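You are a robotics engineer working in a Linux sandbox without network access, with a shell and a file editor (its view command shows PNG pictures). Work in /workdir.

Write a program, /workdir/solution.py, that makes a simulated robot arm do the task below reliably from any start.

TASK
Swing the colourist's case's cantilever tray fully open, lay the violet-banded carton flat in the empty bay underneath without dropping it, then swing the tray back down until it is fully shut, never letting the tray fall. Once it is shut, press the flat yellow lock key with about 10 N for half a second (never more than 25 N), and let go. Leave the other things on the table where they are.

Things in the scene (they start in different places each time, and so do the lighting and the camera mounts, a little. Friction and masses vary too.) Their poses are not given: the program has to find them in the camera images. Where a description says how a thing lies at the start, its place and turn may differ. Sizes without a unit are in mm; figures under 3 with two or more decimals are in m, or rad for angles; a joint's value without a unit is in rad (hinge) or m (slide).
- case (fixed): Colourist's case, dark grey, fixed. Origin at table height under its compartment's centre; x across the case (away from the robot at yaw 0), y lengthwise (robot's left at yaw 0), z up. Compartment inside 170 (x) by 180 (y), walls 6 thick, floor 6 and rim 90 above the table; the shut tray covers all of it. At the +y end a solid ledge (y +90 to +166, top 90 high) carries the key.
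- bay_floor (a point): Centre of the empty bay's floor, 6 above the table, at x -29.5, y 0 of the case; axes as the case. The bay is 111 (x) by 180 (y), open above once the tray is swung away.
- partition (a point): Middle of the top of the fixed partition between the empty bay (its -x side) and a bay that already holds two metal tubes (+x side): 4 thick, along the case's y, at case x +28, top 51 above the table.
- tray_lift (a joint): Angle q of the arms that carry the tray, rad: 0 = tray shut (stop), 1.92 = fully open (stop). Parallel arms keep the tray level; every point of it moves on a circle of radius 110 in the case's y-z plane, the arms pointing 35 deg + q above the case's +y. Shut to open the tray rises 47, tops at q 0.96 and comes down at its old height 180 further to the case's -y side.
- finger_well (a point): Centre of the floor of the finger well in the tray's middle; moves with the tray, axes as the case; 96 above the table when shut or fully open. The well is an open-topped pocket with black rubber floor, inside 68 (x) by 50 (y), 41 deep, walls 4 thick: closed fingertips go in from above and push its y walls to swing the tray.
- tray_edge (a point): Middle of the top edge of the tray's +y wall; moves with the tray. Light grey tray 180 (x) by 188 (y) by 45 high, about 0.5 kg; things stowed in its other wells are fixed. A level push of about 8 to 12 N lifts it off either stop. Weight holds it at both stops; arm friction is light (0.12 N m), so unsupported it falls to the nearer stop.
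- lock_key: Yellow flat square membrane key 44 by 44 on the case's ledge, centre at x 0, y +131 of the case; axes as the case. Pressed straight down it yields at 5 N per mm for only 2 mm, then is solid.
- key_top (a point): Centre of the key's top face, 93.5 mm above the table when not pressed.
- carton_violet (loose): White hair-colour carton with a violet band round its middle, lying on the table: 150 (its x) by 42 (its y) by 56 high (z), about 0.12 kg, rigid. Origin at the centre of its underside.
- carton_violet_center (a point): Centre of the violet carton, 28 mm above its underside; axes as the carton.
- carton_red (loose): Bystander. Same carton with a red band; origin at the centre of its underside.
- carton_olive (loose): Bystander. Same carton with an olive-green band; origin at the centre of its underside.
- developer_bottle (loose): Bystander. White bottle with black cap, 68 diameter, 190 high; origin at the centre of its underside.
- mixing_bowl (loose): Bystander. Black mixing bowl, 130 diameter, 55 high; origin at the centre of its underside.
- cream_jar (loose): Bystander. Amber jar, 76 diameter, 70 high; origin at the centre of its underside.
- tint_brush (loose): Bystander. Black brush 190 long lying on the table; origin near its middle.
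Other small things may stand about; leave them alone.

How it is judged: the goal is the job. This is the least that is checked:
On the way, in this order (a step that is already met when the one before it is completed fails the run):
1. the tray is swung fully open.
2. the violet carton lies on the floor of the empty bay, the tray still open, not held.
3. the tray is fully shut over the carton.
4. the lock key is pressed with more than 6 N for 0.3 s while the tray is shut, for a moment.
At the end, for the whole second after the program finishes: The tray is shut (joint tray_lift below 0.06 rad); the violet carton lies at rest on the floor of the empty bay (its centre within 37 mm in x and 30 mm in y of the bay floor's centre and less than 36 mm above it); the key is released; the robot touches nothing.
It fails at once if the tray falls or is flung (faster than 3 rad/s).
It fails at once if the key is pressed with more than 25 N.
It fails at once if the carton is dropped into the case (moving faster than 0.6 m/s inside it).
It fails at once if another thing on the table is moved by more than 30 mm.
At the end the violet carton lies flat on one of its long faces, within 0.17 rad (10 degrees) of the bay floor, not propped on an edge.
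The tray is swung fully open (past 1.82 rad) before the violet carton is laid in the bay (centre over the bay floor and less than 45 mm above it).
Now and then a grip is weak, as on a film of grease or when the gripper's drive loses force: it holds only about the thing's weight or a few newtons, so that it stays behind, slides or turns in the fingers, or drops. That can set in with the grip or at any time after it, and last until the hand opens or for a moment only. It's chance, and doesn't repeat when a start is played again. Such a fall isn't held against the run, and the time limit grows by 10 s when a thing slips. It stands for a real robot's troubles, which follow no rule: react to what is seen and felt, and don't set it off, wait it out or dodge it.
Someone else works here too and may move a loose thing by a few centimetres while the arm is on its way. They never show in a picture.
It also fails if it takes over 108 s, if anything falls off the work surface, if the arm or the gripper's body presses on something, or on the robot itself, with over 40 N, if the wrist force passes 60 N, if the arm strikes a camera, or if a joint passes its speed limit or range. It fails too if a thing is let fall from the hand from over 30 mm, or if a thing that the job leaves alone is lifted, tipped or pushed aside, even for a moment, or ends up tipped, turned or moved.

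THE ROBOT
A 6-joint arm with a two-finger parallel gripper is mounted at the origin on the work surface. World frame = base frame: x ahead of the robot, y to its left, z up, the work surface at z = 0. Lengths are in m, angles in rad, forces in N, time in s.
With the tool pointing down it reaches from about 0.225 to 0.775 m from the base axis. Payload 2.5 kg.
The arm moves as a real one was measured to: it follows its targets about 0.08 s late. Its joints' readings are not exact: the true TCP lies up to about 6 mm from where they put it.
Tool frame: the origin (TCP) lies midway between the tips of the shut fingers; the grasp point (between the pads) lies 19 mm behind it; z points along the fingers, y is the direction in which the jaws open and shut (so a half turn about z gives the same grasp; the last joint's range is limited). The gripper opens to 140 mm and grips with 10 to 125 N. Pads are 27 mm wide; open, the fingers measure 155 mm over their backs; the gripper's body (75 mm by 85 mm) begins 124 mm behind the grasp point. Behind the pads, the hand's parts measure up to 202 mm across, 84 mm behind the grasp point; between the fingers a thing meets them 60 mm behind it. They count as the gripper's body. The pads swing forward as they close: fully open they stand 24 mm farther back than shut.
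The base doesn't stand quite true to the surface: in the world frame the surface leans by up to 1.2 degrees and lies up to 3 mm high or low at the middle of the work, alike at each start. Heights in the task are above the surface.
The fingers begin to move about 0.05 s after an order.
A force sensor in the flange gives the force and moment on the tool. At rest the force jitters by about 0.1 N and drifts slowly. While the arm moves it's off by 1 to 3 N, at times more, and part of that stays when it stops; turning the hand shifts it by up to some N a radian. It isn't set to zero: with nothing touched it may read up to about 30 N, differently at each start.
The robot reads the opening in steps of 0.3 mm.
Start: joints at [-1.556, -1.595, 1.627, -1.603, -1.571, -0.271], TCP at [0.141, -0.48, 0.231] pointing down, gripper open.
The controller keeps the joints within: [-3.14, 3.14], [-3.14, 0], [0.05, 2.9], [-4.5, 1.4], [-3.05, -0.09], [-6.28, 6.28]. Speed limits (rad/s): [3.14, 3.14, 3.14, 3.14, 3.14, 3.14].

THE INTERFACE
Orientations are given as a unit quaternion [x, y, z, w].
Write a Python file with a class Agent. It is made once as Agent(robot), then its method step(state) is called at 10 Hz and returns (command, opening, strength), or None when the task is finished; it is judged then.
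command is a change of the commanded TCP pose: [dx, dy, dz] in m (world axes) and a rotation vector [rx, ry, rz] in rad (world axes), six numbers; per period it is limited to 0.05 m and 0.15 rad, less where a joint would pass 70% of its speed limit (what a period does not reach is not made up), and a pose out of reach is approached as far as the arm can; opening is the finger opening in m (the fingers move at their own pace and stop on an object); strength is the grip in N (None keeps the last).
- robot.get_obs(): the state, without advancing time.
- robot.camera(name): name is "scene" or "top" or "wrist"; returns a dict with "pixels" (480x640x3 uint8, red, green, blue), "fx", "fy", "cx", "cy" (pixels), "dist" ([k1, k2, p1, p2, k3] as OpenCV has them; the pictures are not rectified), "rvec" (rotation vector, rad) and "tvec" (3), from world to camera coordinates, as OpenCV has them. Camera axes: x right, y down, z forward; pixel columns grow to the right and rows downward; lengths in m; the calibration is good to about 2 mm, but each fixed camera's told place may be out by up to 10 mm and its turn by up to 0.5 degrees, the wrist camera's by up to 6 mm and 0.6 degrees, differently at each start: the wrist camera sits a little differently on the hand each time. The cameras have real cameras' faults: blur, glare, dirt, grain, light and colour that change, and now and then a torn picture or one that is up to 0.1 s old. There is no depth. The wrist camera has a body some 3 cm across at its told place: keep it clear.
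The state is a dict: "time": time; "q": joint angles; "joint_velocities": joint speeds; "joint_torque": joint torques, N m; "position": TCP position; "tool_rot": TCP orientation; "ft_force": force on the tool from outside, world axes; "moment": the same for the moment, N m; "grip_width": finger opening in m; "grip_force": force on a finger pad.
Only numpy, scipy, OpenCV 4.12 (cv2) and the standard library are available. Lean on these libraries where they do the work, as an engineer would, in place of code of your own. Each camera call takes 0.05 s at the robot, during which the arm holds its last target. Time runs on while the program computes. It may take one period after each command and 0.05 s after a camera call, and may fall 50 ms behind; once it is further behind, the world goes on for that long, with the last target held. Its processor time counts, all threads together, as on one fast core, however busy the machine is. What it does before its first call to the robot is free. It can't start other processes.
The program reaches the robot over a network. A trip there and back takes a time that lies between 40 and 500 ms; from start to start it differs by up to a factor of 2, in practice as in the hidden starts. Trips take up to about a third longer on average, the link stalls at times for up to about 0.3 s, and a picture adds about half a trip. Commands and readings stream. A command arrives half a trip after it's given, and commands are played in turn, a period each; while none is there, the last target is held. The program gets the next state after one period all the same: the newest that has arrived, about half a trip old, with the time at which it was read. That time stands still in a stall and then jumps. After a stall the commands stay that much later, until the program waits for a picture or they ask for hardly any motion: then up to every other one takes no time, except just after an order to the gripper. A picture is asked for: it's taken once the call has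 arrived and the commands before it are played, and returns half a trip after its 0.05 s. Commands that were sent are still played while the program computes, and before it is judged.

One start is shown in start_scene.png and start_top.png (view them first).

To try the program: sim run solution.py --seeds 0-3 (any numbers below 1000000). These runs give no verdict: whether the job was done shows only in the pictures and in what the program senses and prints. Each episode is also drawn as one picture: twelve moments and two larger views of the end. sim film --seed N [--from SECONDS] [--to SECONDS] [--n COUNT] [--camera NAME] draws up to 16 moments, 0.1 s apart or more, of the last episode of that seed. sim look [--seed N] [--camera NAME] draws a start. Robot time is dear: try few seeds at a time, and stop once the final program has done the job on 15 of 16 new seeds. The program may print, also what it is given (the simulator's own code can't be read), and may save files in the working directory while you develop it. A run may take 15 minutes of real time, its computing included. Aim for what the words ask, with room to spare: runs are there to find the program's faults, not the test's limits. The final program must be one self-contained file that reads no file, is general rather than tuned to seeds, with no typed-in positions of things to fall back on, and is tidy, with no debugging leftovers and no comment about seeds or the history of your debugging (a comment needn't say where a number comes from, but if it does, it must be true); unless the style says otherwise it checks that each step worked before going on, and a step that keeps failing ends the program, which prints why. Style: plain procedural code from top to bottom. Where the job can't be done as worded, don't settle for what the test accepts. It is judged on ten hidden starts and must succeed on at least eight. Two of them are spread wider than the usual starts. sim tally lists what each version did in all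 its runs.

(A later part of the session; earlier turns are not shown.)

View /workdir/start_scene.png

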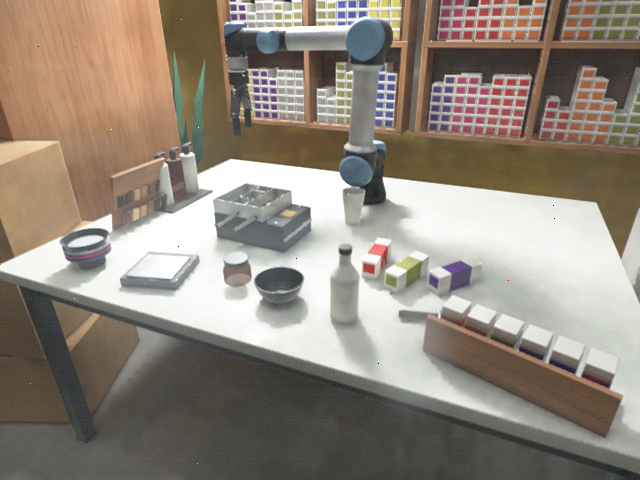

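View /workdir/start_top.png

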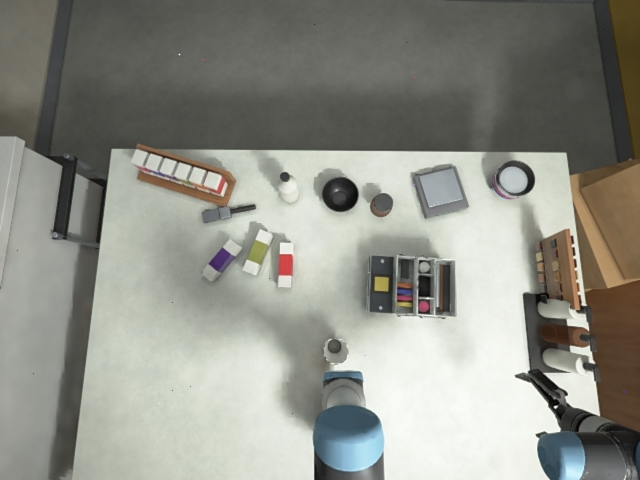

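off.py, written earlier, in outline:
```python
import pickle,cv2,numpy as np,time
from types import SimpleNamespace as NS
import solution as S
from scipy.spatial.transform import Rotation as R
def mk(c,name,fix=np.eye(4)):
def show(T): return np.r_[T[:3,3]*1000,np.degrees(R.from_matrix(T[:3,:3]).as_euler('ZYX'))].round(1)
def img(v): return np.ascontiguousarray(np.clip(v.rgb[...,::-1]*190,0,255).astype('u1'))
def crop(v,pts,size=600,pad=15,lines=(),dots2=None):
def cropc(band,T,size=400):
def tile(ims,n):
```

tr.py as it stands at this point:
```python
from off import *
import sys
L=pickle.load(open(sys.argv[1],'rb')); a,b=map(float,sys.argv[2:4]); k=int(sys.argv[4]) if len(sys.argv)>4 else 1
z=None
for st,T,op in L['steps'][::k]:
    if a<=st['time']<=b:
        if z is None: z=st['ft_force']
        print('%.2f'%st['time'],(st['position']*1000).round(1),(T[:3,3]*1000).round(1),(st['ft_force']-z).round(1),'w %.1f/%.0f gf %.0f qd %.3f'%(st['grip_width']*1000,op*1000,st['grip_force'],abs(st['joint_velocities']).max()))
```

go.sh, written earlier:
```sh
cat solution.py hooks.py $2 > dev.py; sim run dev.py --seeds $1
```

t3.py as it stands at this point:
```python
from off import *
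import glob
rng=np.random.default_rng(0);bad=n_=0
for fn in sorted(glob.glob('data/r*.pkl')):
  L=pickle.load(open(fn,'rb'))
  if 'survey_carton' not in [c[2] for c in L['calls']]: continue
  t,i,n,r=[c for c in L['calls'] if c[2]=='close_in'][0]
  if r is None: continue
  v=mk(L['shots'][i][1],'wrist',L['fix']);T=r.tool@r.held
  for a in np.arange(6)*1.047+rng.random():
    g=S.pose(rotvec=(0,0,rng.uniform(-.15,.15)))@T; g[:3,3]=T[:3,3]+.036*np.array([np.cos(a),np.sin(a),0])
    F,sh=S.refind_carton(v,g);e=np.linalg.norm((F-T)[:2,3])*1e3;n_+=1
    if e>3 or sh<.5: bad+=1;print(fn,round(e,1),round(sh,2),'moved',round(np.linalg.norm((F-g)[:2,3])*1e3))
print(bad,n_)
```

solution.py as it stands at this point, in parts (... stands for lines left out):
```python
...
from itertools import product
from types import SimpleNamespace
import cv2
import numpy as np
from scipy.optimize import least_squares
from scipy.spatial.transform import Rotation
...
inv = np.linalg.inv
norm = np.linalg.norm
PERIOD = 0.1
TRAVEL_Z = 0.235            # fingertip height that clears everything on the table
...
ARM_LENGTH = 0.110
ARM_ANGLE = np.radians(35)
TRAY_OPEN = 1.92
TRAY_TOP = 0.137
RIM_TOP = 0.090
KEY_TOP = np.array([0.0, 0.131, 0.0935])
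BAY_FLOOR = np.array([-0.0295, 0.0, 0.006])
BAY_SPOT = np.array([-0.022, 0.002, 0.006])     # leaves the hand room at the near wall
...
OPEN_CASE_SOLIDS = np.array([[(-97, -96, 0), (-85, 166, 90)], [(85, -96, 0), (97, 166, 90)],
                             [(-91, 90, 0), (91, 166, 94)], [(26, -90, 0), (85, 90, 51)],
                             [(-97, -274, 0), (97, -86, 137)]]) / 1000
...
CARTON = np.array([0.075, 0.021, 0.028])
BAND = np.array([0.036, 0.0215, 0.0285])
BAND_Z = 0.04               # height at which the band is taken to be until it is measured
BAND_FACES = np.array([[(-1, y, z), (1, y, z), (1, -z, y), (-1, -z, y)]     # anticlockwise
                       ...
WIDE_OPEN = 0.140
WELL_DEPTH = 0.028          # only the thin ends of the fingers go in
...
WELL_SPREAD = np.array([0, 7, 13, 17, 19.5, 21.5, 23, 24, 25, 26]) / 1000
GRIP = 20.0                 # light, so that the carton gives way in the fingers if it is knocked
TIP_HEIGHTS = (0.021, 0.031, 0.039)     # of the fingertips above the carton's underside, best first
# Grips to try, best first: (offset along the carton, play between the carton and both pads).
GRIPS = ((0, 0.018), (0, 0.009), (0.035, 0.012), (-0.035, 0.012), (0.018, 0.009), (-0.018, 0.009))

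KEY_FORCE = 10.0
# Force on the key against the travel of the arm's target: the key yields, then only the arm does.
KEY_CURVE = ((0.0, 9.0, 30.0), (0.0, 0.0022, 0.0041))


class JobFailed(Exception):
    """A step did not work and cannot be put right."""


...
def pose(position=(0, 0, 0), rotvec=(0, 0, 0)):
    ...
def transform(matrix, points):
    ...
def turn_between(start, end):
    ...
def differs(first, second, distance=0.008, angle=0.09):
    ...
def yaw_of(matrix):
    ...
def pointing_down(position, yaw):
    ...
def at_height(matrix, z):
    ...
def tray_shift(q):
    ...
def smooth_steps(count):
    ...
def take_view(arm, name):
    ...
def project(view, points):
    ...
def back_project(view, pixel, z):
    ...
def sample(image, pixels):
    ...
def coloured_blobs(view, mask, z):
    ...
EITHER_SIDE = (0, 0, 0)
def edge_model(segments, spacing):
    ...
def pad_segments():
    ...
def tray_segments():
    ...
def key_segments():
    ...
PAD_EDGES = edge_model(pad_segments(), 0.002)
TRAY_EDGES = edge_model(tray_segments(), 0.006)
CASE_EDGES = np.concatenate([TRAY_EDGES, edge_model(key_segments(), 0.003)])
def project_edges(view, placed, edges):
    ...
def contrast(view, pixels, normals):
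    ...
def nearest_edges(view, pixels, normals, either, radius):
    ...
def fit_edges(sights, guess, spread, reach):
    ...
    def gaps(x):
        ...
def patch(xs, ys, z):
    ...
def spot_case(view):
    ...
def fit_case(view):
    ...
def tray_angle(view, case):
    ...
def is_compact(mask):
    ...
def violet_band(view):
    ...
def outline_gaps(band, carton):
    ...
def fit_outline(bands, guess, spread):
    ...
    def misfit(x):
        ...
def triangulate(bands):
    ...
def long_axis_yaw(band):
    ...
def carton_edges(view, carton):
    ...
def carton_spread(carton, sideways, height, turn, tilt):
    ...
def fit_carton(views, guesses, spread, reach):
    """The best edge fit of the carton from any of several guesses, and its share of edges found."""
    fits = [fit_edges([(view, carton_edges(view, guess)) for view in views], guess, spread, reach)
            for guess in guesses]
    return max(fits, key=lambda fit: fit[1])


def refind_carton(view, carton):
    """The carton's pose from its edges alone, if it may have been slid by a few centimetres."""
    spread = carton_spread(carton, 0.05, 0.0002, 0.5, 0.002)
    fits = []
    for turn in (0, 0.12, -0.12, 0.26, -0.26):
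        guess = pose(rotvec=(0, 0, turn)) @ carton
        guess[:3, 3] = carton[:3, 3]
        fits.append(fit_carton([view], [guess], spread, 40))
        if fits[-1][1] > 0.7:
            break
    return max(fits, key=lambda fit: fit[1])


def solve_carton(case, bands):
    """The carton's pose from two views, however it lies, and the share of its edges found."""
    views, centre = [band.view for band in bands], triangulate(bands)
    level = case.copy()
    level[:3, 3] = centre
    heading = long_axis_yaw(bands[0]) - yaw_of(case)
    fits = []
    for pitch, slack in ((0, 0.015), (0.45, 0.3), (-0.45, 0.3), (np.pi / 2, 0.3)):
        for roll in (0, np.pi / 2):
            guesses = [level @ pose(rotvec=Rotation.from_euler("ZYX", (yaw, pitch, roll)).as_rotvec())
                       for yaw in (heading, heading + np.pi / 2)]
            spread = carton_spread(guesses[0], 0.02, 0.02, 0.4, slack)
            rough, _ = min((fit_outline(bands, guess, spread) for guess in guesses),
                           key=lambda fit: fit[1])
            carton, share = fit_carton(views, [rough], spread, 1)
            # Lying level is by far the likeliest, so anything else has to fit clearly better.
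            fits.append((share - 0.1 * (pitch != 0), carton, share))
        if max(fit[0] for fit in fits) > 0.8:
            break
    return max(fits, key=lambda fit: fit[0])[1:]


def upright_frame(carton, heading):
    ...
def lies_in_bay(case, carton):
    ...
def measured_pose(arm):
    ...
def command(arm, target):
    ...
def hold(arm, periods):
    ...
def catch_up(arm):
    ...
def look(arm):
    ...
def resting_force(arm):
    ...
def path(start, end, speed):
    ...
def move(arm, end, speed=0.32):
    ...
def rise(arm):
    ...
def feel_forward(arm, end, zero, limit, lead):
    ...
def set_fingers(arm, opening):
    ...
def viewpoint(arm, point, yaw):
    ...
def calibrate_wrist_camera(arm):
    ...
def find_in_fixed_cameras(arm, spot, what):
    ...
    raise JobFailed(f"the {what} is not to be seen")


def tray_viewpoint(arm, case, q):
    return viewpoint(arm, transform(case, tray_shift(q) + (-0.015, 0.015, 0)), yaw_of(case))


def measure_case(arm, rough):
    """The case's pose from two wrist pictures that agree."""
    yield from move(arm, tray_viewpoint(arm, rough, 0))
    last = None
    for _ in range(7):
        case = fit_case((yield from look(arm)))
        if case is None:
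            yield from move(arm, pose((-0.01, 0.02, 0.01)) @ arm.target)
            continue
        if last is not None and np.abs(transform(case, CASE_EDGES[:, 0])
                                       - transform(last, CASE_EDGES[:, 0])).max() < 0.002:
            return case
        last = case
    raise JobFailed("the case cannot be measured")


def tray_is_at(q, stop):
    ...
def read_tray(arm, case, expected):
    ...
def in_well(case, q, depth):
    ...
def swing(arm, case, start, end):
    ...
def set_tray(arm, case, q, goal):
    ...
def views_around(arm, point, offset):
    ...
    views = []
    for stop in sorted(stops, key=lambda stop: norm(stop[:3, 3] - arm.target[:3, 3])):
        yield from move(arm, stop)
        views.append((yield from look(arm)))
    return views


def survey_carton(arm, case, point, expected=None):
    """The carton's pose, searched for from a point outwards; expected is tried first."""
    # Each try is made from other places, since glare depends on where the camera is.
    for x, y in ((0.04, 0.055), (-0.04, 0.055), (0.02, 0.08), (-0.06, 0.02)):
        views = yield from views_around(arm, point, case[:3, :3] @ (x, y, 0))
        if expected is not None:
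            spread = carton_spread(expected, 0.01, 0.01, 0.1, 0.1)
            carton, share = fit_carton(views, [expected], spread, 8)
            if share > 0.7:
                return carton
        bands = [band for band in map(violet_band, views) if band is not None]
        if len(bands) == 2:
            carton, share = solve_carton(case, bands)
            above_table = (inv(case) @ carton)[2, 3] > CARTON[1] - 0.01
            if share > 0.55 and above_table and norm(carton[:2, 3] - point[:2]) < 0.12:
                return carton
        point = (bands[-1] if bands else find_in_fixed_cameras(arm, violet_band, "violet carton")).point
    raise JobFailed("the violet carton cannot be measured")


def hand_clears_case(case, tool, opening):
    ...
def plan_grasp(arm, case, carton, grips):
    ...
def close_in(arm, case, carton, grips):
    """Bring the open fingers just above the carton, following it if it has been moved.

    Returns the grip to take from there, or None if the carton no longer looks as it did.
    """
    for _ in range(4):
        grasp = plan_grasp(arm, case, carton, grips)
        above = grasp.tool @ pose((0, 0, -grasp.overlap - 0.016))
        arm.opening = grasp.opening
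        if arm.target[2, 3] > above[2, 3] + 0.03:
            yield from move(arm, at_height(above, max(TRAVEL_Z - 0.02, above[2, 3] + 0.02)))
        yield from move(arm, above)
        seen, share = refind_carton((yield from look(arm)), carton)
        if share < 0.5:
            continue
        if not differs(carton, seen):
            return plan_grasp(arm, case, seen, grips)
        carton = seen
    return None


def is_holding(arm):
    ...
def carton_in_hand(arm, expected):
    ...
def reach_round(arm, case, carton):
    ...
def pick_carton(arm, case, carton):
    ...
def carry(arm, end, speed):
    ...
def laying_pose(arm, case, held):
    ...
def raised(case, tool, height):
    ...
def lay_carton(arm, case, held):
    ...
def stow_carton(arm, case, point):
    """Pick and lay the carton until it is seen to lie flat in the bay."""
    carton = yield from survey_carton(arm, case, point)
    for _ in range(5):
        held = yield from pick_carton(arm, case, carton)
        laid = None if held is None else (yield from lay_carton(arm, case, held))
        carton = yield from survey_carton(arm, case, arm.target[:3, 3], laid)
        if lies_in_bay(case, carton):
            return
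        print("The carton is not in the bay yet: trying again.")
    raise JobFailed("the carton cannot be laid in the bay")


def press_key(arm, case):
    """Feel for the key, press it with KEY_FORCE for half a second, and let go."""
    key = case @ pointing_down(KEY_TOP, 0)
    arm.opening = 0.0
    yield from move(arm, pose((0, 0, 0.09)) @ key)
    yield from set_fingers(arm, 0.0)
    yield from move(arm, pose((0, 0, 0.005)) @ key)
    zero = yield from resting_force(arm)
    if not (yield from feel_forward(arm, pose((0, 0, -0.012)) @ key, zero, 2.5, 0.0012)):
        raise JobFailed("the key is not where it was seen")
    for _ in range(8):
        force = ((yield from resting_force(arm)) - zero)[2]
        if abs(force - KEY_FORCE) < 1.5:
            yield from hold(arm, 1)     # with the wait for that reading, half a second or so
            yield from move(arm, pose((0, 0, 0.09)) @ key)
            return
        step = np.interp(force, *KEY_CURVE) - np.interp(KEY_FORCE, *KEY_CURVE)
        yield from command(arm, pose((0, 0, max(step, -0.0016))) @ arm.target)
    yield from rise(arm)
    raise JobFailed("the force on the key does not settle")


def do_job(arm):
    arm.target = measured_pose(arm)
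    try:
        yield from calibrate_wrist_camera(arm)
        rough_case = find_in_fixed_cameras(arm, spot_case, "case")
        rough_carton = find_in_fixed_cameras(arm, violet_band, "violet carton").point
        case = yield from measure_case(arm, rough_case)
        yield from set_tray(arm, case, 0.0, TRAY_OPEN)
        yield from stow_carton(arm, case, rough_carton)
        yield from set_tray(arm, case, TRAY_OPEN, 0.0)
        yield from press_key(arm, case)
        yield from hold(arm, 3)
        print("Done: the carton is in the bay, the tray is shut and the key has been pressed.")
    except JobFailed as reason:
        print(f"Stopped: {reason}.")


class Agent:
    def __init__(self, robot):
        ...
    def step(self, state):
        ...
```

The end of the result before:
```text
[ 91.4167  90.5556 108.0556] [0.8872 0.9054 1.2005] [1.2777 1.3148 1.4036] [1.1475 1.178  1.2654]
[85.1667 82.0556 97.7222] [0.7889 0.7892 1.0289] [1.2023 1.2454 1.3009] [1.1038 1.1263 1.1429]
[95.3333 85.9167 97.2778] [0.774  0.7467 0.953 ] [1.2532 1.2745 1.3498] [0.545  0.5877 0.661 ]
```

```bash
cd /workdir; python3 - <<'E'
s=open('solution.py').read()
def rep(a,b):
    global s
    assert s.count(a)==1,(a,s.count(a)); s=s.replace(a,b)
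def block(a,b,new):
    global s
    i=s.index(a); j=s.index(b,i); s=s[:i]+new+s[j:]
rep('''def solve_carton(case, bands):
    """The carton's pose from two views, however it lies, and the share of its edges found."""
    views, centre = [band.view for band in bands], triangulate(bands)
    level = case.copy()
    level[:3, 3] = centre
''','''def solve_carton(case, views, bands):
    """The carton's pose from two views, however it lies, and the share of its edges found.

    The band's colour need only show in one of the views.
    """
    level = case.copy()
    level[:3, 3] = triangulate(bands) if len(bands) == 2 else bands[0].point
''')
rep("fit_carton(views, [rough], spread, 1)","fit_carton(views, [rough], spread, 1 if len(bands) == 2 else 6)")
block("        if len(bands) == 2:\n            carton, share","        point = (bands[-1]",'''        for chosen in ([bands] if len(bands) == 2 else []) + [[band] for band in bands]:
            if any(norm(band.point[:2] - point[:2]) > 0.13 for band in chosen):
                continue
            carton, share = solve_carton(case, views, chosen)
            if share > 0.6 and (inv(case) @ carton)[2, 3] > CARTON[1] - 0.01:
                return carton
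''')
block("    for turn in (0, 0.12","    return max(fits, key=lambda fit: fit[1])\n\n\ndef solve",'''    for turn in (0, 0.07, -0.07, 0.14, -0.14, 0.22, -0.22, 0.3, -0.3):
        guess = pose(rotvec=(0, 0, turn)) @ carton
        guess[:3, 3] = carton[:3, 3]
        guess, _ = fit_carton([view], [guess], spread, 40)
        fits.append(fit_carton([view], [guess], spread, 12))
        if fits[-1][1] > 0.72:
            break
''')
rep('''        if share < 0.5:
            continue
        if not differs(carton''','''        if share < 0.58:
            continue
        if not differs(carton''')
open('solution.py','w').write(s)
E
python3 t3.py
cat > t2.py <<'E'
from off import *
import glob
inv=np.linalg.inv
for fn in sorted(glob.glob('data/r*.pkl')):
  L=pickle.load(open(fn,'rb'))
  if not L['calls'] or L['calls'][0][2]!='measure_case': continue
  def V(i): return mk(L['shots'][i][1],L['shots'][i][0],L['fix'])
  case=L['calls'][0][3]
  C=[(i,r) for t,i,n,r in L['calls'] if n=='survey_carton'][:3]
  if 'r8002' in fn: C=[(i,np.eye(4)) for i in (8,10,12,14)]
  if 'r56505' in fn: C.append((8,C[0][1]))
  for i,r in C:
        vs=[V(i-1),V(i)];o=f'{fn} {i}'
        for b in map(S.violet_band,vs):
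            if b: 
                t=time.time();T,sh=S.solve_carton(case,vs,[b]); o+='  | %s %.2f %.1fs'%(((T-r)[:3,3]*1e3).round(1),sh,time.time()-t)
        print(o)
E
python3 t2.py
```

```text
data/r52301.pkl 14.9 0.67 moved 23
data/r67387.pkl 3.1 0.82 moved 39
2 60
data/r23569.pkl 8  | [-0. -0. -0.] 0.95 0.2s  | [-0. -0.  0.] 0.95 0.2s
data/r26962.pkl 8  | [ 0.   0.1 -0.1] 0.75 0.8s  | [-0.   0.1 -0.1] 0.75 0.8s
data/r26962.pkl 13  | [ 0.  0. -0.] 0.69 0.7s  | [-0.   0.1 -0. ] 0.72 0.8s
data/r26962.pkl 19  | [-0. -0. -0.] 0.90 0.2s  | [-0.4 -0.1 -0.7] 0.82 0.2s
data/r31437.pkl 8  | [ 0. -0.  0.] 0.86 0.2s  | [-0.  0. -0.] 0.86 0.1s
data/r31437.pkl 14  | [ 0. -0. -0.] 0.90 0.2s  | [ 0.  0. -0.] 0.89 0.2s
data/r43260.pkl 8  | [-0.  0. -0.] 0.81 0.2s  | [ 0.  0. -0.] 0.81 0.2s
data/r43260.pkl 13  | [0.  0.1 0.1] 0.91 0.1s  | [-0.   0.  -0.2] 0.88 0.1s
data/r52301.pkl 8  | [-0.1 -0.   0. ] 0.82 0.2s  | [-0.1 -0.  -0.2] 0.81 0.2s
data/r52301.pkl 14  | [-0.9  0.2 -2.1] 0.87 0.1s  | [ 0.  0. -0.] 0.94 0.1s
data/r56505.pkl 10  | [ 0. -0. -0.] 0.80 0.8s  | [ 0.   0.  -0.2] 0.80 0.9s
data/r56505.pkl 16  | [-0.  0.  0.] 0.83 0.2s  | [-0.   0.1  0.1] 0.83 0.2s
data/r56505.pkl 8  | [ 24.4 -11.3  17.6] 0.50 0.9s  | [ 6.3  0.5 17.3] 0.47 0.8s
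data/r62041.pkl 8  | [ 0.   0.  -0.1] 0.96 0.2s  | [-0.  -0.1 -0. ] 0.97 0.2s
data/r62041.pkl 11  | [0.  0.1 0. ] 0.92 0.1s  | [ 0.   0.8 -0. ] 0.86 0.1s
data/r62041.pkl 14  | [ 0.3 -0.4 -0.1] 0.97 0.2s  | [-0. -0.  0.] 0.94 0.1s
data/r67387.pkl 8  | [ 0.  -0.   0.1] 0.76 0.8s  | [ 0. -0. -0.] 0.75 0.9s
data/r67387.pkl 15  | [0. 0. 0.] 0.89 0.1s  | [-0.   0.   0.1] 0.89 0.1s
data/r71613.pkl 8  | [ 0.  -0.  -0.1] 0.87 0.2s  | [-0.  -0.  -0.1] 0.87 0.2s
data/r71613.pkl 13  | [ 0. -0. -0.] 0.89 0.2s  | [-0.  -0.1 -0. ] 0.89 0.2s
data/r71613.pkl 18  | [ 0. -0.  0.] 0.92 0.2s  | [-0.  -0.  -0.1] 0.92 0.2s
data/r76252.pkl 8  | [-0.  0. -0.] 0.86 0.2s  | [-0.  0. -0.] 0.86 0.2s
data/r76252.pkl 15  | [ 3.4  1.6 -0.8] 0.67 0.8s  | [-0.   0.   0.1] 0.82 0.2s
data/r76252.pkl 21  | [-0.   0.1  0. ] 0.89 0.1s  | [-0.   0.1  0. ] 0.89 0.1s
data/r8002.pkl 8  | [563.2 350.3  36.6] 0.96 0.1s
data/r8002.pkl 10  | [563.2 350.1  33.5] 0.64 0.9s
data/r8002.pkl 12  | [563.  350.4  35.8] 0.95 0.1s
data/r8002.pkl 14  | [563.7 349.6  33.8] 0.67 0.8s
data/r84648.pkl 8  | [-0. -0.  0.] 0.81 0.2s  | [-0.  0. -0.] 0.81 0.2s
data/r84648.pkl 15  | [-0.  0.  0.] 0.92 0.2s  | [-0.  0.  0.] 0.92 0.2s
```

```bash
cd /workdir; sim run solution.py --seeds 3007,4000-4007 | grep -v -e drawn -e printed
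```

```text
seed 3007: ran (63.45 s, 0.47 s of it while the program computed)
  peaks (forces smoothed over 0.04 s; joint_speed as a share of its limit): {'wrist_N': 12.32, 'joint_speed': 0.41}; upsets: ['carton_violet was moved 22 mm at 23.0 s']
    Done: the carton is in the bay, the tray is shut and the key has been pressed.
seed 4000: ran (65.07 s, 0.31 s of it while the program computed)
  peaks (forces smoothed over 0.04 s; joint_speed as a share of its limit): {'wrist_N': 24.42, 'joint_speed': 0.49}; upsets: ['carton_violet was moved 28 mm at 22.8 s']
    Done: the carton is in the bay, the tray is shut and the key has been pressed.
seed 4001: ran (78.54 s, 1.07 s of it while the program computed)
  peaks (forces smoothed over 0.04 s; joint_speed as a share of its limit): {'wrist_N': 23.27, 'joint_speed': 0.5}
    The grip is not holding the carton: putting it down.
    The carton is not in the bay yet: trying again.
    Done: the carton is in the bay, the tray is shut and the key has been pressed.
seed 4002: ran (66.88 s, 0.41 s of it while the program computed)
  peaks (forces smoothed over 0.04 s; joint_speed as a share of its limit): {'wrist_N': 13.48, 'joint_speed': 0.41}; upsets: ['carton_violet was moved 17 mm at 20.0 s']
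    Done: the carton is in the bay, the tray is shut and the key has been pressed.
seed 4003: ran (65.31 s, 0.22 s of it while the program computed)
  peaks (forces smoothed over 0.04 s; joint_speed as a share of its limit): {'wrist_N': 30.74, 'joint_speed': 0.52}
    Done: the carton is in the bay, the tray is shut and the key has been pressed.
seed 4004: ran (66.7 s, 1.45 s of it while the program computed)
  peaks (forces smoothed over 0.04 s; joint_speed as a share of its limit): {'wrist_N': 25.13, 'joint_speed': 0.44}; upsets: ['carton_violet was moved 32 mm at 20.1 s']
    Done: the carton is in the bay, the tray is shut and the key has been pressed.
seed 4005: ran (62.17 s, 0.23 s of it while the program computed)
  peaks (forces smoothed over 0.04 s; joint_speed as a share of its limit): {'wrist_N': 16.79, 'joint_speed': 0.47}
    Done: the carton is in the bay, the tray is shut and the key has been pressed.
seed 4006: ran (75.23 s, 1.11 s of it while the program computed)
  peaks (forces smoothed over 0.04 s; joint_speed as a share of its limit): {'wrist_N': 9.09, 'joint_speed': 0.4}
    The grip is not holding the carton: putting it down.
    The carton is not in the bay yet: trying again.
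    Done: the carton is in the bay, the tray is shut and the key has been pressed.
seed 4007: ran (91.72 s, 2.49 s of it while the program computed)
  peaks (forces smoothed over 0.04 s; joint_speed as a share of its limit): {'wrist_N': 12.64, 'joint_speed': 0.4}; upsets: ['carton_violet was moved 26 mm at 20.3 s']
    The grip is not holding the carton: putting it down.
    The carton is not in the bay yet: trying again.
    The grip is not holding the carton: putting it down.
    The carton is not in the bay yet: trying again.
    Done: the carton is in the bay, the tray is shut and the key has been pressed.
9 run
```

```bash
cd /workdir; bash go.sh 4003,4007 > o.txt; grep -e ran -e peaks -e in_hand -e 'The ' -e pkl o.txt; cat > t5.py <<'E'
from off import *
import glob,os
for fn in sorted(glob.glob('data/r*.pkl'),key=os.path.getmtime)[-12:]:
  L=pickle.load(open(fn,'rb'))
  if 'press_key' not in [c[2] for c in L['calls']]: continue
  case=L['calls'][0][3];T=np.array([s[0]['time'] for s in L['steps']]);F=np.array([s[0]['ft_force'] for s in L['steps']])
  P=S.transform(np.linalg.inv(case),[s[0]['position'] for s in L['steps']]);D=F-np.median(F,0);i=np.linalg.norm(D,axis=1).argmax()
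  tk=[c[0] for c in L['calls'] if c[2]=='tray_angle'][-1];k=(T>tk)&(P[:,2]<.0995);fz=F[k,2]-F[k,2][:3].mean();tt=T[k][fz>8]
  print(fn,'peak %.0f at t=%.1f'%(np.linalg.norm(D[i]),T[i]),(P[i]*1e3).round(),D[i].round(),'| key max %.1f, >8N for %.2fs'%(fz.max(),tt[-1]-tt[0]+.1))
E
python3 t5.py
```

View /workdir/pics/film_51_4001.png

```text
seed 4003: ran (69.48 s, 0.25 s of it while the program computed)
  peaks (forces smoothed over 0.04 s; joint_speed as a share of its limit): {'wrist_N': 32.26, 'joint_speed': 0.52}
    data/r13239.pkl
     29.3 #10 carton_in_hand -> [-0.0, 0.0, -7.0, 180.0, 0.0, 180.0] | w 41.4 gf 21
     34.1 #11 carton_in_hand -> [-0.0, 0.0, -7.0, 180.0, 0.0, 180.0] | w 41.4 gf 21
     35.6 #12 carton_in_hand -> [-0.0, 0.0, -7.0, 180.0, 0.0, 180.0] | w 41.4 gf 21
seed 4007: ran (66.81 s, 0.74 s of it while the program computed)
  peaks (forces smoothed over 0.04 s; joint_speed as a share of its limit): {'wrist_N': 25.99, 'joint_speed': 0.4}; upsets: ['carton_violet was moved 26 mm at 20.5 s']
    data/r57946.pkl
     30.8 #11 carton_in_hand -> [-0.0, -0.0, -7.0, -0.0, 0.0, 180.0] | w 41.4 gf 21
     35.2 #12 carton_in_hand -> [-0.0, -0.0, -7.0, -0.0, 0.0, 180.0] | w 41.4 gf 21
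     36.8 #13 carton_in_hand -> [-0.0, -0.0, -7.0, -0.0, 0.0, 180.0] | w 41.4 gf 21
data/r43260.pkl peak 13 at t=13.9 [  -0. -177.  117.] [ -7. -11.   4.] | key max 9.7, >8N for 1.62s
data/r84648.pkl peak 23 at t=23.5 [-165.  327.   51.] [-9.  0. 21.] | key max 8.7, >8N for 1.43s
data/r26962.pkl peak 23 at t=51.1 [-25.   2.  27.] [-10.   5.  20.] | key max 8.5, >8N for 0.79s
data/r71613.pkl peak 12 at t=13.4 [  -0. -178.  115.] [-5. -9.  4.] | key max 8.7, >8N for 1.48s
data/r31437.pkl peak 12 at t=36.4 [-22.   2.  27.] [-1.  9.  8.] | key max 9.1, >8N for 1.19s
data/r52301.pkl peak 19 at t=37.6 [-22.   2.  29.] [-11.   2.  16.] | key max 8.7, >8N for 0.72s
data/r56505.pkl peak 16 at t=40.8 [-22.   2.  27.] [-7.  3. 14.] | key max 8.7, >8N for 0.62s
data/r57946.pkl peak 27 at t=41.0 [-22.   2.  27.] [-13.   1.  24.] | key max 10.9, >8N for 0.79s
```

```text
The path /workdir/pics/film_51_4001.png does not exist. Please provide a valid path.
```

```bash
cd /workdir; sed -n 1,28p o.txt; ls pics | grep 400; t=$(sed -n 1,26p o.txt | grep feel_f | tail -1 | awk '{print $1}'); python3 tr.py data/r13239.pkl $(python3 -c "print($t-1.6,$t+8)") 1 | cut -c1-110
```

```text
seed 4003: ran (69.48 s, 0.25 s of it while the program computed)
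  peaks (forces smoothed over 0.04 s; joint_speed as a share of its limit): {'wrist_N': 32.26, 'joint_speed': 0.52}
  printed:
    data/r13239.pkl
      4.5 #4 measure_case -> [470.8, -49.2, -0.1, 4.9, -1.0, 1.1] | w 140.1 gf 0
      7.8 #5 feel_forward -> False | w 0.0 gf 0
     16.6 #6 tray_angle -> 1.970 | w 140.1 gf 0
     21.6 #8 survey_carton -> [430.5, 444.4, 35.6, 111.9, -1.3, -1.4] | w 140.1 gf 0
     24.9 #9 close_in -> [429.8, 442.3, 33.2, 111.8, -1.3, -1.3] op 60 ov 35 | w 60.0 gf 0
     27.1 #9 feel_forward -> False | w 60.0 gf 0
     29.3 #10 carton_in_hand -> [-0.0, 0.0, -7.0, 180.0, 0.0, 180.0] | w 41.4 gf 21
     29.3 #10 pick_carton -> [-0.0, 0.0, -7.0, 180.0, 0.0, 180.0] | w 41.4 gf 21
     34.1 #11 carton_in_hand -> [-0.0, 0.0, -7.0, 180.0, 0.0, 180.0] | w 41.4 gf 21
     35.6 #12 carton_in_hand -> [-0.0, 0.0, -7.0, 180.0, 0.0, 180.0] | w 41.4 gf 21
     37.0 #12 feel_forward -> False | w 41.4 gf 21
     40.0 #12 feel_forward -> True | w 41.4 gf 24
     40.9 #12 lay_carton -> [448.1, -49.8, 33.5, 94.9, -1.1, -1.0] | w 55.3 gf 0
     44.3 #14 survey_carton -> [450.6, -49.8, 33.2, 95.4, -1.8, -0.0] | w 140.1 gf 0
     44.3 #14 lies_in_bay -> True | w 140.1 gf 0
     48.9 #15 feel_forward -> False | w 0.0 gf 0
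     57.7 #16 tray_angle -> 0.010 | w 140.1 gf 0
     62.0 #17 feel_forward -> True | w 0.0 gf 3
    Stopped: the force on the key does not settle.
seed 4007: ran (66.81 s, 0.74 s of it while the program computed)
  peaks (forces smoothed over 0.04 s; joint_speed as a share of its limit): {'wrist_N': 25.99, 'joint_speed': 0.4}; upsets: ['carton_violet was moved 26 mm at 20.5 s']
  printed:
    data/r57946.pkl
      4.7 #4 measure_case -> [501.3, -65.3, -0.3, 12.2, -1.0, 0.8] | w 140.1 gf 0
film_57_4000.png
film_57_4001.png
film_57_4002.png
film_57_4003.png
film_57_4004.png
film_57_4005.png
film_57_4006.png
film_57_4007.png
film_59_4003.png
film_59_4007.png
60.48 [458.1  79.4  99.8] [458.1  79.4  98.6] [0. 0. 0.] w 0.0/0 gf 0 qd 0.011
60.58 [458.1  79.3  99.4] [458.1  79.4  98.2] [-0.3  0.2 -0.5] w 0.0/0 gf 0 qd 0.012
60.68 [458.1  79.4  99. ] [458.1  79.4  97.8] [ 0.3  0.2 -0.4] w 0.0/0 gf 0 qd 0.011
60.78 [458.1  79.4  98.6] [458.1  79.4  97.4] [ 0.1  0.7 -0.5] w 0.0/0 gf 0 qd 0.010
60.88 [458.1  79.4  98.2] [458.1  79.4  97. ] [-0.1  0.5 -0.8] w 0.0/0 gf 0 qd 0.011
60.98 [458.1  79.4  97.8] [458.1  79.4  96.6] [-0.6  0.5 -0.8] w 0.0/0 gf 0 qd 0.011
61.08 [458.   79.3  97.4] [458.1  79.4  96.2] [ 0.1  0.4 -0.4] w 0.0/0 gf 0 qd 0.010
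61.18 [458.   79.4  97. ] [458.1  79.4  95.8] [ 0.2  0.6 -0.5] w 0.0/0 gf 0 qd 0.011
61.28 [458.1  79.4  96.6] [458.1  79.4  95.4] [ 0.5  0.4 -0.4] w 0.0/0 gf 0 qd 0.013
61.38 [458.   79.4  96.2] [458.1  79.4  95. ] [ 0.4  0.4 -0.9] w 0.0/0 gf 0 qd 0.011
61.48 [458.1  79.4  95.8] [458.1  79.4  94.6] [-0.  -0.3 -0.7] w 0.0/0 gf 0 qd 0.010
61.58 [458.1  79.4  95.5] [458.1  79.4  94.3] [-0.2 -0.2 -0.4] w 0.0/0 gf 0 qd 0.011
61.68 [458.1  79.4  95.1] [458.1  79.4  93.9] [-0.6 -0.6  1.4] w 0.0/0 gf 1 qd 0.010
61.78 [458.1  79.4  94.8] [458.1  79.4  93.6] [-1.8  0.1  2.5] w 0.0/0 gf 2 qd 0.010
61.88 [458.1  79.4  94.5] [458.1  79.4  94.1] [-2.5  0.7  3.9] w 0.0/0 gf 2 qd 0.010
61.98 [458.1  79.4  94.2] [458.1  79.4  94.1] [-3.   0.   5.1] w 0.0/0 gf 3 qd 0.009
62.08 [458.1  79.4  94. ] [458.1  79.4  94.1] [-3.7 -0.   5.7] w 0.0/0 gf 4 qd 0.002
62.18 [458.1  79.4  94.3] [458.1  79.4  94.1] [-3.9  0.   4.4] w 0.0/0 gf 3 qd 0.005
62.28 [458.1  79.4  94.4] [458.1  79.4  92.8] [-3.5  0.1  4. ] w 0.0/0 gf 3 qd 0.001
62.62 [458.1  79.4  94.4] [458.1  79.4  92.8] [-3.3  0.1  4. ] w 0.0/0 gf 3 qd 0.001
62.73 [458.1  79.4  94.2] [458.1  79.4  92.8] [-4.1  0.1  5.1] w 0.0/0 gf 3 qd 0.021
62.83 [458.2  79.3  93.4] [458.1  79.4  92.8] [-8.1  0.  15.1] w 0.0/0 gf 8 qd 0.006
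62.92 [458.2  79.4  93.4] [458.1  79.4  93.1] [-8.2 -0.  14.1] w 0.0/0 gf 8 qd 0.002
63.27 [458.2  79.4  93.4] [458.1  79.4  93.1] [-8.2 -0.3 13.7] w 0.0/0 gf 8 qd 0.001
63.37 [458.2  79.4  93.5] [458.1  79.4  93.1] [-7.3 -0.3 12.2] w 0.0/0 gf 7 qd 0.004
63.48 [458.2  79.4  93.6] [458.1  79.4  93.1] [-5.2 -0.2  8. ] w 0.0/0 gf 5 qd 0.002
63.57 [458.1  79.4  93.6] [458.1  79.4  92.7] [-5.3  0.1  7.8] w 0.0/0 gf 5 qd 0.001
63.92 [458.1  79.3  93.5] [458.1  79.4  92.7] [-5.  -0.1  7.9] w 0.0/0 gf 5 qd 0.001
64.02 [458.1  79.4  93.5] [458.1  79.4  92.7] [-5.8  0.1  9.2] w 0.0/0 gf 5 qd 0.005
64.12 [458.2  79.4  93.4] [458.1  79.4  92.7] [-8.   0.1 14.8] w 0.0/0 gf 8 qd 0.003
64.22 [458.2  79.4  93.4] [458.1  79.4  93.1] [-8.   0.3 14.6] w 0.0/0 gf 8 qd 0.001
64.57 [458.2  79.3  93.4] [458.1  79.4  93.1] [-8.4  0.5 14.6] w 0.0/0 gf 8 qd 0.001
64.67 [458.2  79.4  93.5] [458.1  79.4  93.1] [-7.1  0.4 12.2] w 0.0/0 gf 7 qd 0.005
64.76 [458.1  79.4  93.6] [458.1  79.4  93.1] [-5.2  0.4  7.8] w 0.0/0 gf 5 qd 0.003
64.86 [458.2  79.4  93.6] [458.1  79.4  92.7] [-4.8  0.2  7.6] w 0.0/0 gf 5 qd 0.002
65.20 [458.1  79.4  93.5] [458.1  79.4  92.7] [-4.7  0.2  7.5] w 0.0/0 gf 5 qd 0.001
65.30 [458.1  79.4  93.5] [458.1  79.4  92.7] [-5.1  0.3  8.5] w 0.0/0 gf 5 qd 0.005
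65.41 [458.2  79.4  93.4] [458.1  79.4  92.7] [-8.1  0.  14.7] w 0.0/0 gf 8 qd 0.002
65.51 [458.2  79.3  93.5] [458.1  79.4  93.1] [-8.3  0.2 14.4] w 0.0/0 gf 8 qd 0.000
65.84 [458.2  79.4  93.4] [458.1  79.4  93.1] [-8.4  0.2 14.4] w 0.0/0 gf 8 qd 0.001
65.95 [458.2  79.3  93.5] [458.1  79.4  93.1] [-7.2  0.1 12.2] w 0.0/0 gf 7 qd 0.005
66.04 [458.1  79.4  93.5] [458.1  79.4  93.1] [-5.   0.   7.6] w 0.0/0 gf 5 qd 0.002
66.14 [458.2  79.4  93.6] [458.1  79.4  92.7] [-5.   0.1  7.9] w 0.0/0 gf 5 qd 0.001
66.49 [458.1  79.4  93.5] [458.1  79.4  92.7] [-5.1  0.1  8. ] w 0.0/0 gf 5 qd 0.001
66.60 [458.2  79.4  93.5] [458.1  79.4  92.7] [-5.7  0.4 10.2] w 0.0/0 gf 6 qd 0.005
66.70 [458.2  79.3  93.4] [458.1  79.4  92.7] [-8.2  0.4 15.8] w 0.0/0 gf 9 qd 0.002
66.79 [458.2  79.4  93.4] [458.1  79.4  93.2] [-8.1  0.4 15.7] w 0.0/0 gf 9 qd 0.001
67.15 [458.2  79.4  93.4] [458.1  79.4  97.4] [-8.2  0.1 15.7] w 0.0/0 gf 9 qd 0.001
67.25 [458.2  79.4  93.5] [458.1  79.4 109.8] [-6.9  0.5 12.5] w 0.0/0 gf 7 qd 0.006
67.34 [458.1  79.4  94. ] [458.1  79.4 128.6] [-3.5 -0.   5.9] w 0.0/0 gf 4 qd 0.062
67.44 [457.8  79.4  97.9] [458.1  79.4 151.8] [-0.5  0.5 -2.7] w 0.0/0 gf 0 qd 0.236
67.54 [457.8  79.4 109.2] [458.1  79.4 176.4] [-0.   0.3 -2.5] w 0.0/0 gf 0 qd 0.429
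67.65 [458.   79.4 129. ] [458.1  79.4 199.5] [-1.1  0.5 -1.1] w 0.0/0 gf 0 qd 0.579
67.75 [458.2  79.3 151.8] [458.1  79.4 218.4] [-0.2  0.2 -2.2] w 0.0/0 gf 0 qd 0.641
67.85 [458.3  79.3 176.1] [458.1  79.4 230.7] [-0.1  0.9 -2.1] w 0.0/0 gf 0 qd 0.624
67.95 [458.4  79.3 198.9] [458.1  79.4 235. ] [-0.1  1.  -1.5] w 0.0/0 gf 0 qd 0.536
68.04 [458.4  79.3 216.3] [458.1  79.4 235. ] [-1.2 -0.1 -1.1] w 0.0/0 gf 0 qd 0.402
```

```bash
cd /workdir; python3 - <<'E'
s=open('solution.py').read()
def rep(a,b):
    global s
    assert s.count(a)==1,(a,s.count(a)); s=s.replace(a,b)
rep('''# Force on the key against the travel of the arm's target: the key yields, then only the arm does.
KEY_CURVE = ((0.0, 9.0, 30.0), (0.0, 0.0022, 0.0041))''','''# Force on the key against the travel of the arm's target: first the key yields, then only the
# arm does. The second slope is on the stiff side, so that corrections fall short rather than hunt.
KEY_CURVE = ((0.0, 8.5, 30.0), (0.0, 0.0021, 0.0033))''')
rep("abs(force - KEY_FORCE) < 1.5","abs(force - KEY_FORCE) < 2.0")
open('solution.py','w').write(s)
E
bash go.sh 4003,100 | grep -e ran -e peaks -e Done -e Stop; python3 t5.py | tail -2
```

```text
seed 4003: ran (65.31 s, 0.21 s of it while the program computed)
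  peaks (forces smoothed over 0.04 s; joint_speed as a share of its limit): {'wrist_N': 30.75, 'joint_speed': 0.52}
    Done: the carton is in the bay, the tray is shut and the key has been pressed.
seed 100: ran (65.52 s, 0.2 s of it while the program computed)
  peaks (forces smoothed over 0.04 s; joint_speed as a share of its limit): {'wrist_N': 19.2, 'joint_speed': 0.5}
    Done: the carton is in the bay, the tray is shut and the key has been pressed.
data/r13239.pkl peak 29 at t=40.0 [-22.   2.  25.] [-16.   2.  25.] | key max 9.3, >8N for 0.64s
data/r52301.pkl peak 22 at t=38.4 [-22.   2.  29.] [-12.   5.  18.] | key max 8.9, >8N for 1.02s
```

```bash
cd /workdir; sim run solution.py --seeds 5000-5007 | grep -v -e drawn -e printed
```

```text
seed 5000: ran (61.18 s, 0.53 s of it while the program computed)
  peaks (forces smoothed over 0.04 s; joint_speed as a share of its limit): {'wrist_N': 14.54, 'joint_speed': 0.51}; upsets: ['carton_violet was moved 32 mm at 18.0 s']
    Done: the carton is in the bay, the tray is shut and the key has been pressed.
seed 5001: ran (64.52 s, 0.45 s of it while the program computed)
  peaks (forces smoothed over 0.04 s; joint_speed as a share of its limit): {'wrist_N': 25.52, 'joint_speed': 0.5}
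    Done: the carton is in the bay, the tray is shut and the key has been pressed.
seed 5002: ran (62.56 s, 0.17 s of it while the program computed)
  peaks (forces smoothed over 0.04 s; joint_speed as a share of its limit): {'wrist_N': 21.14, 'joint_speed': 0.5}; upsets: ['carton_violet was moved 31 mm at 18.9 s']
    Done: the carton is in the bay, the tray is shut and the key has been pressed.
seed 5003: ran (68.85 s, 0.28 s of it while the program computed)
  peaks (forces smoothed over 0.04 s; joint_speed as a share of its limit): {'wrist_N': 9.87, 'joint_speed': 0.48}; upsets: ['carton_violet was moved 25 mm at 23.4 s']
    Done: the carton is in the bay, the tray is shut and the key has been pressed.
seed 5004: ran (61.74 s, 0.37 s of it while the program computed)
  peaks (forces smoothed over 0.04 s; joint_speed as a share of its limit): {'wrist_N': 20.39, 'joint_speed': 0.5}
    Done: the carton is in the bay, the tray is shut and the key has been pressed.
seed 5005: ran (61.34 s, 0.22 s of it while the program computed)
  peaks (forces smoothed over 0.04 s; joint_speed as a share of its limit): {'wrist_N': 10.27, 'joint_speed': 0.48}
    Done: the carton is in the bay, the tray is shut and the key has been pressed.
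seed 5006: ran (66.18 s, 0.18 s of it while the program computed)
  peaks (forces smoothed over 0.04 s; joint_speed as a share of its limit): {'wrist_N': 26.18, 'joint_speed': 0.4}
    Done: the carton is in the bay, the tray is shut and the key has been pressed.
seed 5007: ran (65.82 s, 0.17 s of it while the program computed)
  peaks (forces smoothed over 0.04 s; joint_speed as a share of its limit): {'wrist_N': 23.12, 'joint_speed': 0.49}
    Done: the carton is in the bay, the tray is shut and the key has been pressed.
8 run
```

```bash
cd /workdir; sim run solution.py --seeds 5008-5015 | grep -v -e drawn -e printed; sim tally | tail -8; python3 -c "
import cv2,glob,numpy as np
ims=[cv2.resize(cv2.imread(glob.glob(f'pics/film_*_{s}.png')[0])[675:],(600,225)) for s in range(5000,5016)]
ims+= [ims[0]*0]*2
cv2.imwrite('m.png',np.vstack([np.hstack(ims[i:i+3]) for i in range(0,18,3)]))"; sim film --seed 5001 --from 8 --to 56 --n 16 --camera scene
```

View /workdir/m.png

```text
seed 5008: ran (68.09 s, 0.73 s of it while the program computed)
  peaks (forces smoothed over 0.04 s; joint_speed as a share of its limit): {'wrist_N': 23.15, 'joint_speed': 0.42}
    Done: the carton is in the bay, the tray is shut and the key has been pressed.
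seed 5009: ran (70.03 s, 1.74 s of it while the program computed)
  peaks (forces smoothed over 0.04 s; joint_speed as a share of its limit): {'wrist_N': 20.71, 'joint_speed': 0.51}; upsets: ['carton_violet was moved 29 mm at 20.8 s']
    Done: the carton is in the bay, the tray is shut and the key has been pressed.
seed 5010: ran (65.48 s, 1.74 s of it while the program computed)
  peaks (forces smoothed over 0.04 s; joint_speed as a share of its limit): {'wrist_N': 13.09, 'joint_speed': 0.43}; upsets: ['carton_violet was moved 34 mm at 19.4 s']
    Done: the carton is in the bay, the tray is shut and the key has been pressed.
seed 5011: ran (63.98 s, 0.32 s of it while the program computed)
  peaks (forces smoothed over 0.04 s; joint_speed as a share of its limit): {'wrist_N': 17.04, 'joint_speed': 0.49}
    Done: the carton is in the bay, the tray is shut and the key has been pressed.
seed 5012: ran (64.03 s, 0.43 s of it while the program computed)
  peaks (forces smoothed over 0.04 s; joint_speed as a share of its limit): {'wrist_N': 11.7, 'joint_speed': 0.48}
    Done: the carton is in the bay, the tray is shut and the key has been pressed.
seed 5013: ran (66.32 s, 0.26 s of it while the program computed)
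  peaks (forces smoothed over 0.04 s; joint_speed as a share of its limit): {'wrist_N': 17.01, 'joint_speed': 0.4}; upsets: ['carton_violet was moved 25 mm at 23.2 s']
    Done: the carton is in the bay, the tray is shut and the key has been pressed.
seed 5014: ran (64.15 s, 0.34 s of it while the program computed)
  peaks (forces smoothed over 0.04 s; joint_speed as a share of its limit): {'wrist_N': 18.08, 'joint_speed': 0.49}
    Done: the carton is in the bay, the tray is shut and the key has been pressed.
seed 5015: ran (63.96 s, 0.33 s of it while the program computed)
  peaks (forces smoothed over 0.04 s; joint_speed as a share of its limit): {'wrist_N': 26.56, 'joint_speed': 0.51}; upsets: ['carton_violet was moved 31 mm at 21.9 s']
    Done: the carton is in the bay, the tray is shut and the key has been pressed.
8 run
version 12, solution.py: 8 runs, on seeds 2000-2007; peak wrist force 32 N, highest fall 0 mm, largest shift of a thing to be left alone 0 mm
version 13, dev.py: 1 runs, on seeds 2000; peak wrist force 9 N, highest fall 0 mm, largest shift of a thing to be left alone 0 mm
version 14, solution.py: 9 runs, on seeds 2000,3000-3007; peak wrist force 27 N, highest fall 0 mm, largest shift of a thing to be left alone 0 mm
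version 15, dev.py: 1 runs, on seeds 3007; peak wrist force 12 N, highest fall 0 mm, largest shift of a thing to be left alone 0 mm
version 16, solution.py: 9 runs, on seeds 3007,4000-4007; peak wrist force 31 N, highest fall 0 mm, largest shift of a thing to be left alone 0 mm
version 17, dev.py: 2 runs, on seeds 4003,4007; peak wrist force 32 N, highest fall 0 mm, largest shift of a thing to be left alone 0 mm
version 18, dev.py: 2 runs, on seeds 100,4003; peak wrist force 31 N, highest fall 0 mm, largest shift of a thing to be left alone 0 mm
version 19, solution.py as it stands: 16 runs, on seeds 5000-5015; peak wrist force 27 N, highest fall 0 mm, largest shift of a thing to be left alone 0 mm
picture: /workdir/pics/part_0_5001.png
```

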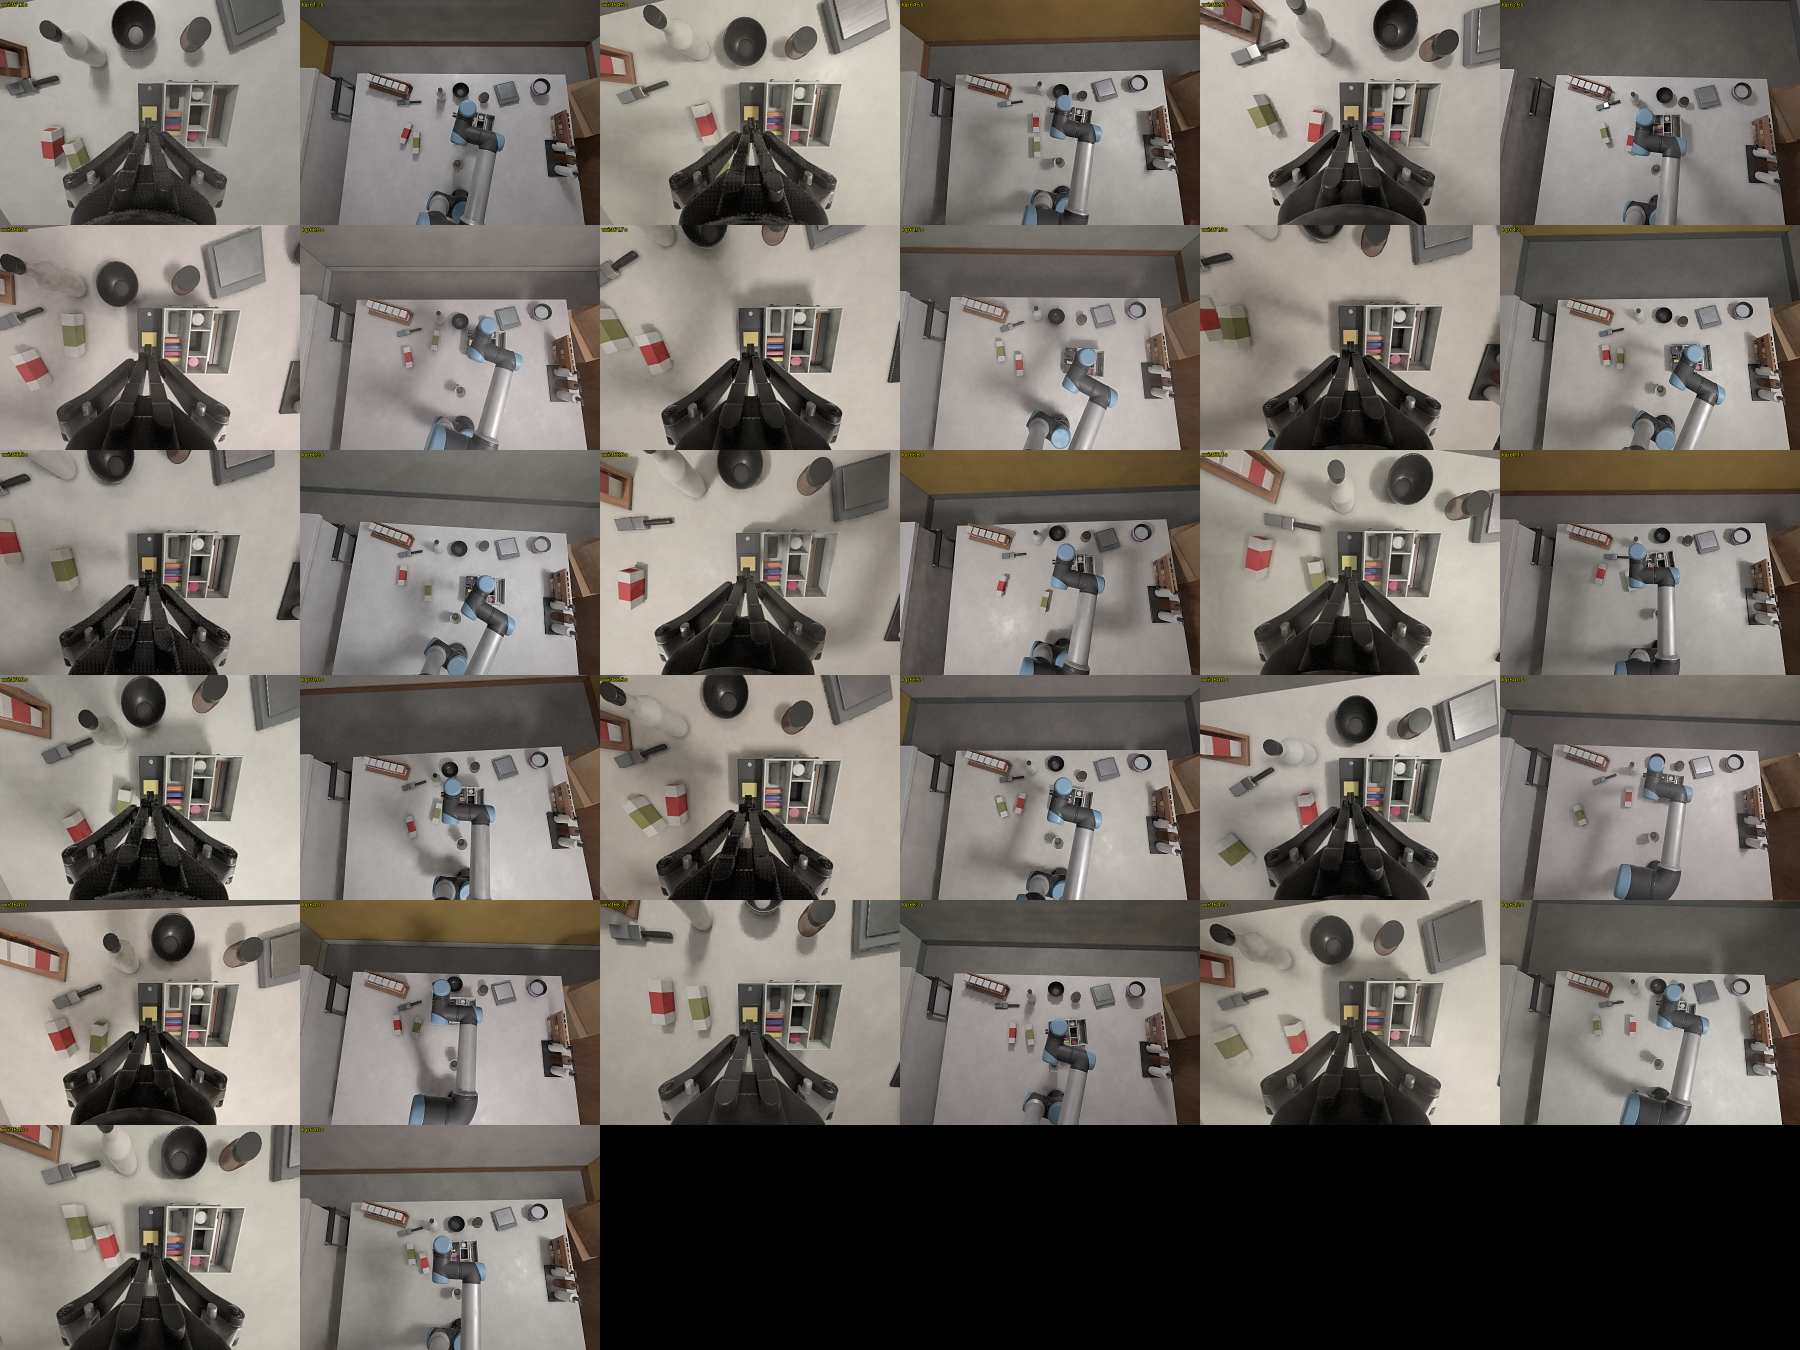

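```bash
cd /workdir; python3 - <<'E'
import ast,re
s=open('solution.py').read();t=ast.parse(s)
names=[n.name for n in t.body if isinstance(n,(ast.FunctionDef,ast.ClassDef))]+[x.id for n in t.body if isinstance(n,ast.Assign) for x in n.targets]
print('unused:',[n for n in names if len(re.findall(r'\b'+n+r'\b',s))<2],'dups:',{n for n in names if names.count(n)>1},len(s.splitlines()),max(map(len,s.splitlines())))
E
grep -n -i -e seed -e 'open(' -e debug -e pickle solution.py; mkdir -p dev && mv t*.py v.py off.py hooks.py x_*.py probe.py dev.py go.sh o.txt m*.png data dev/; rm -rf __pycache__; ls; sim tally | tail -1
```

```text
unused: ['Agent'] dups: set() 980 104
dev
pics
solution.py
start_scene.png
start_top.png
version 19, solution.py as it stands: 16 runs, on seeds 5000-5015; peak wrist force 27 N, highest fall 0 mm, largest shift of a thing to be left alone 0 mm
```

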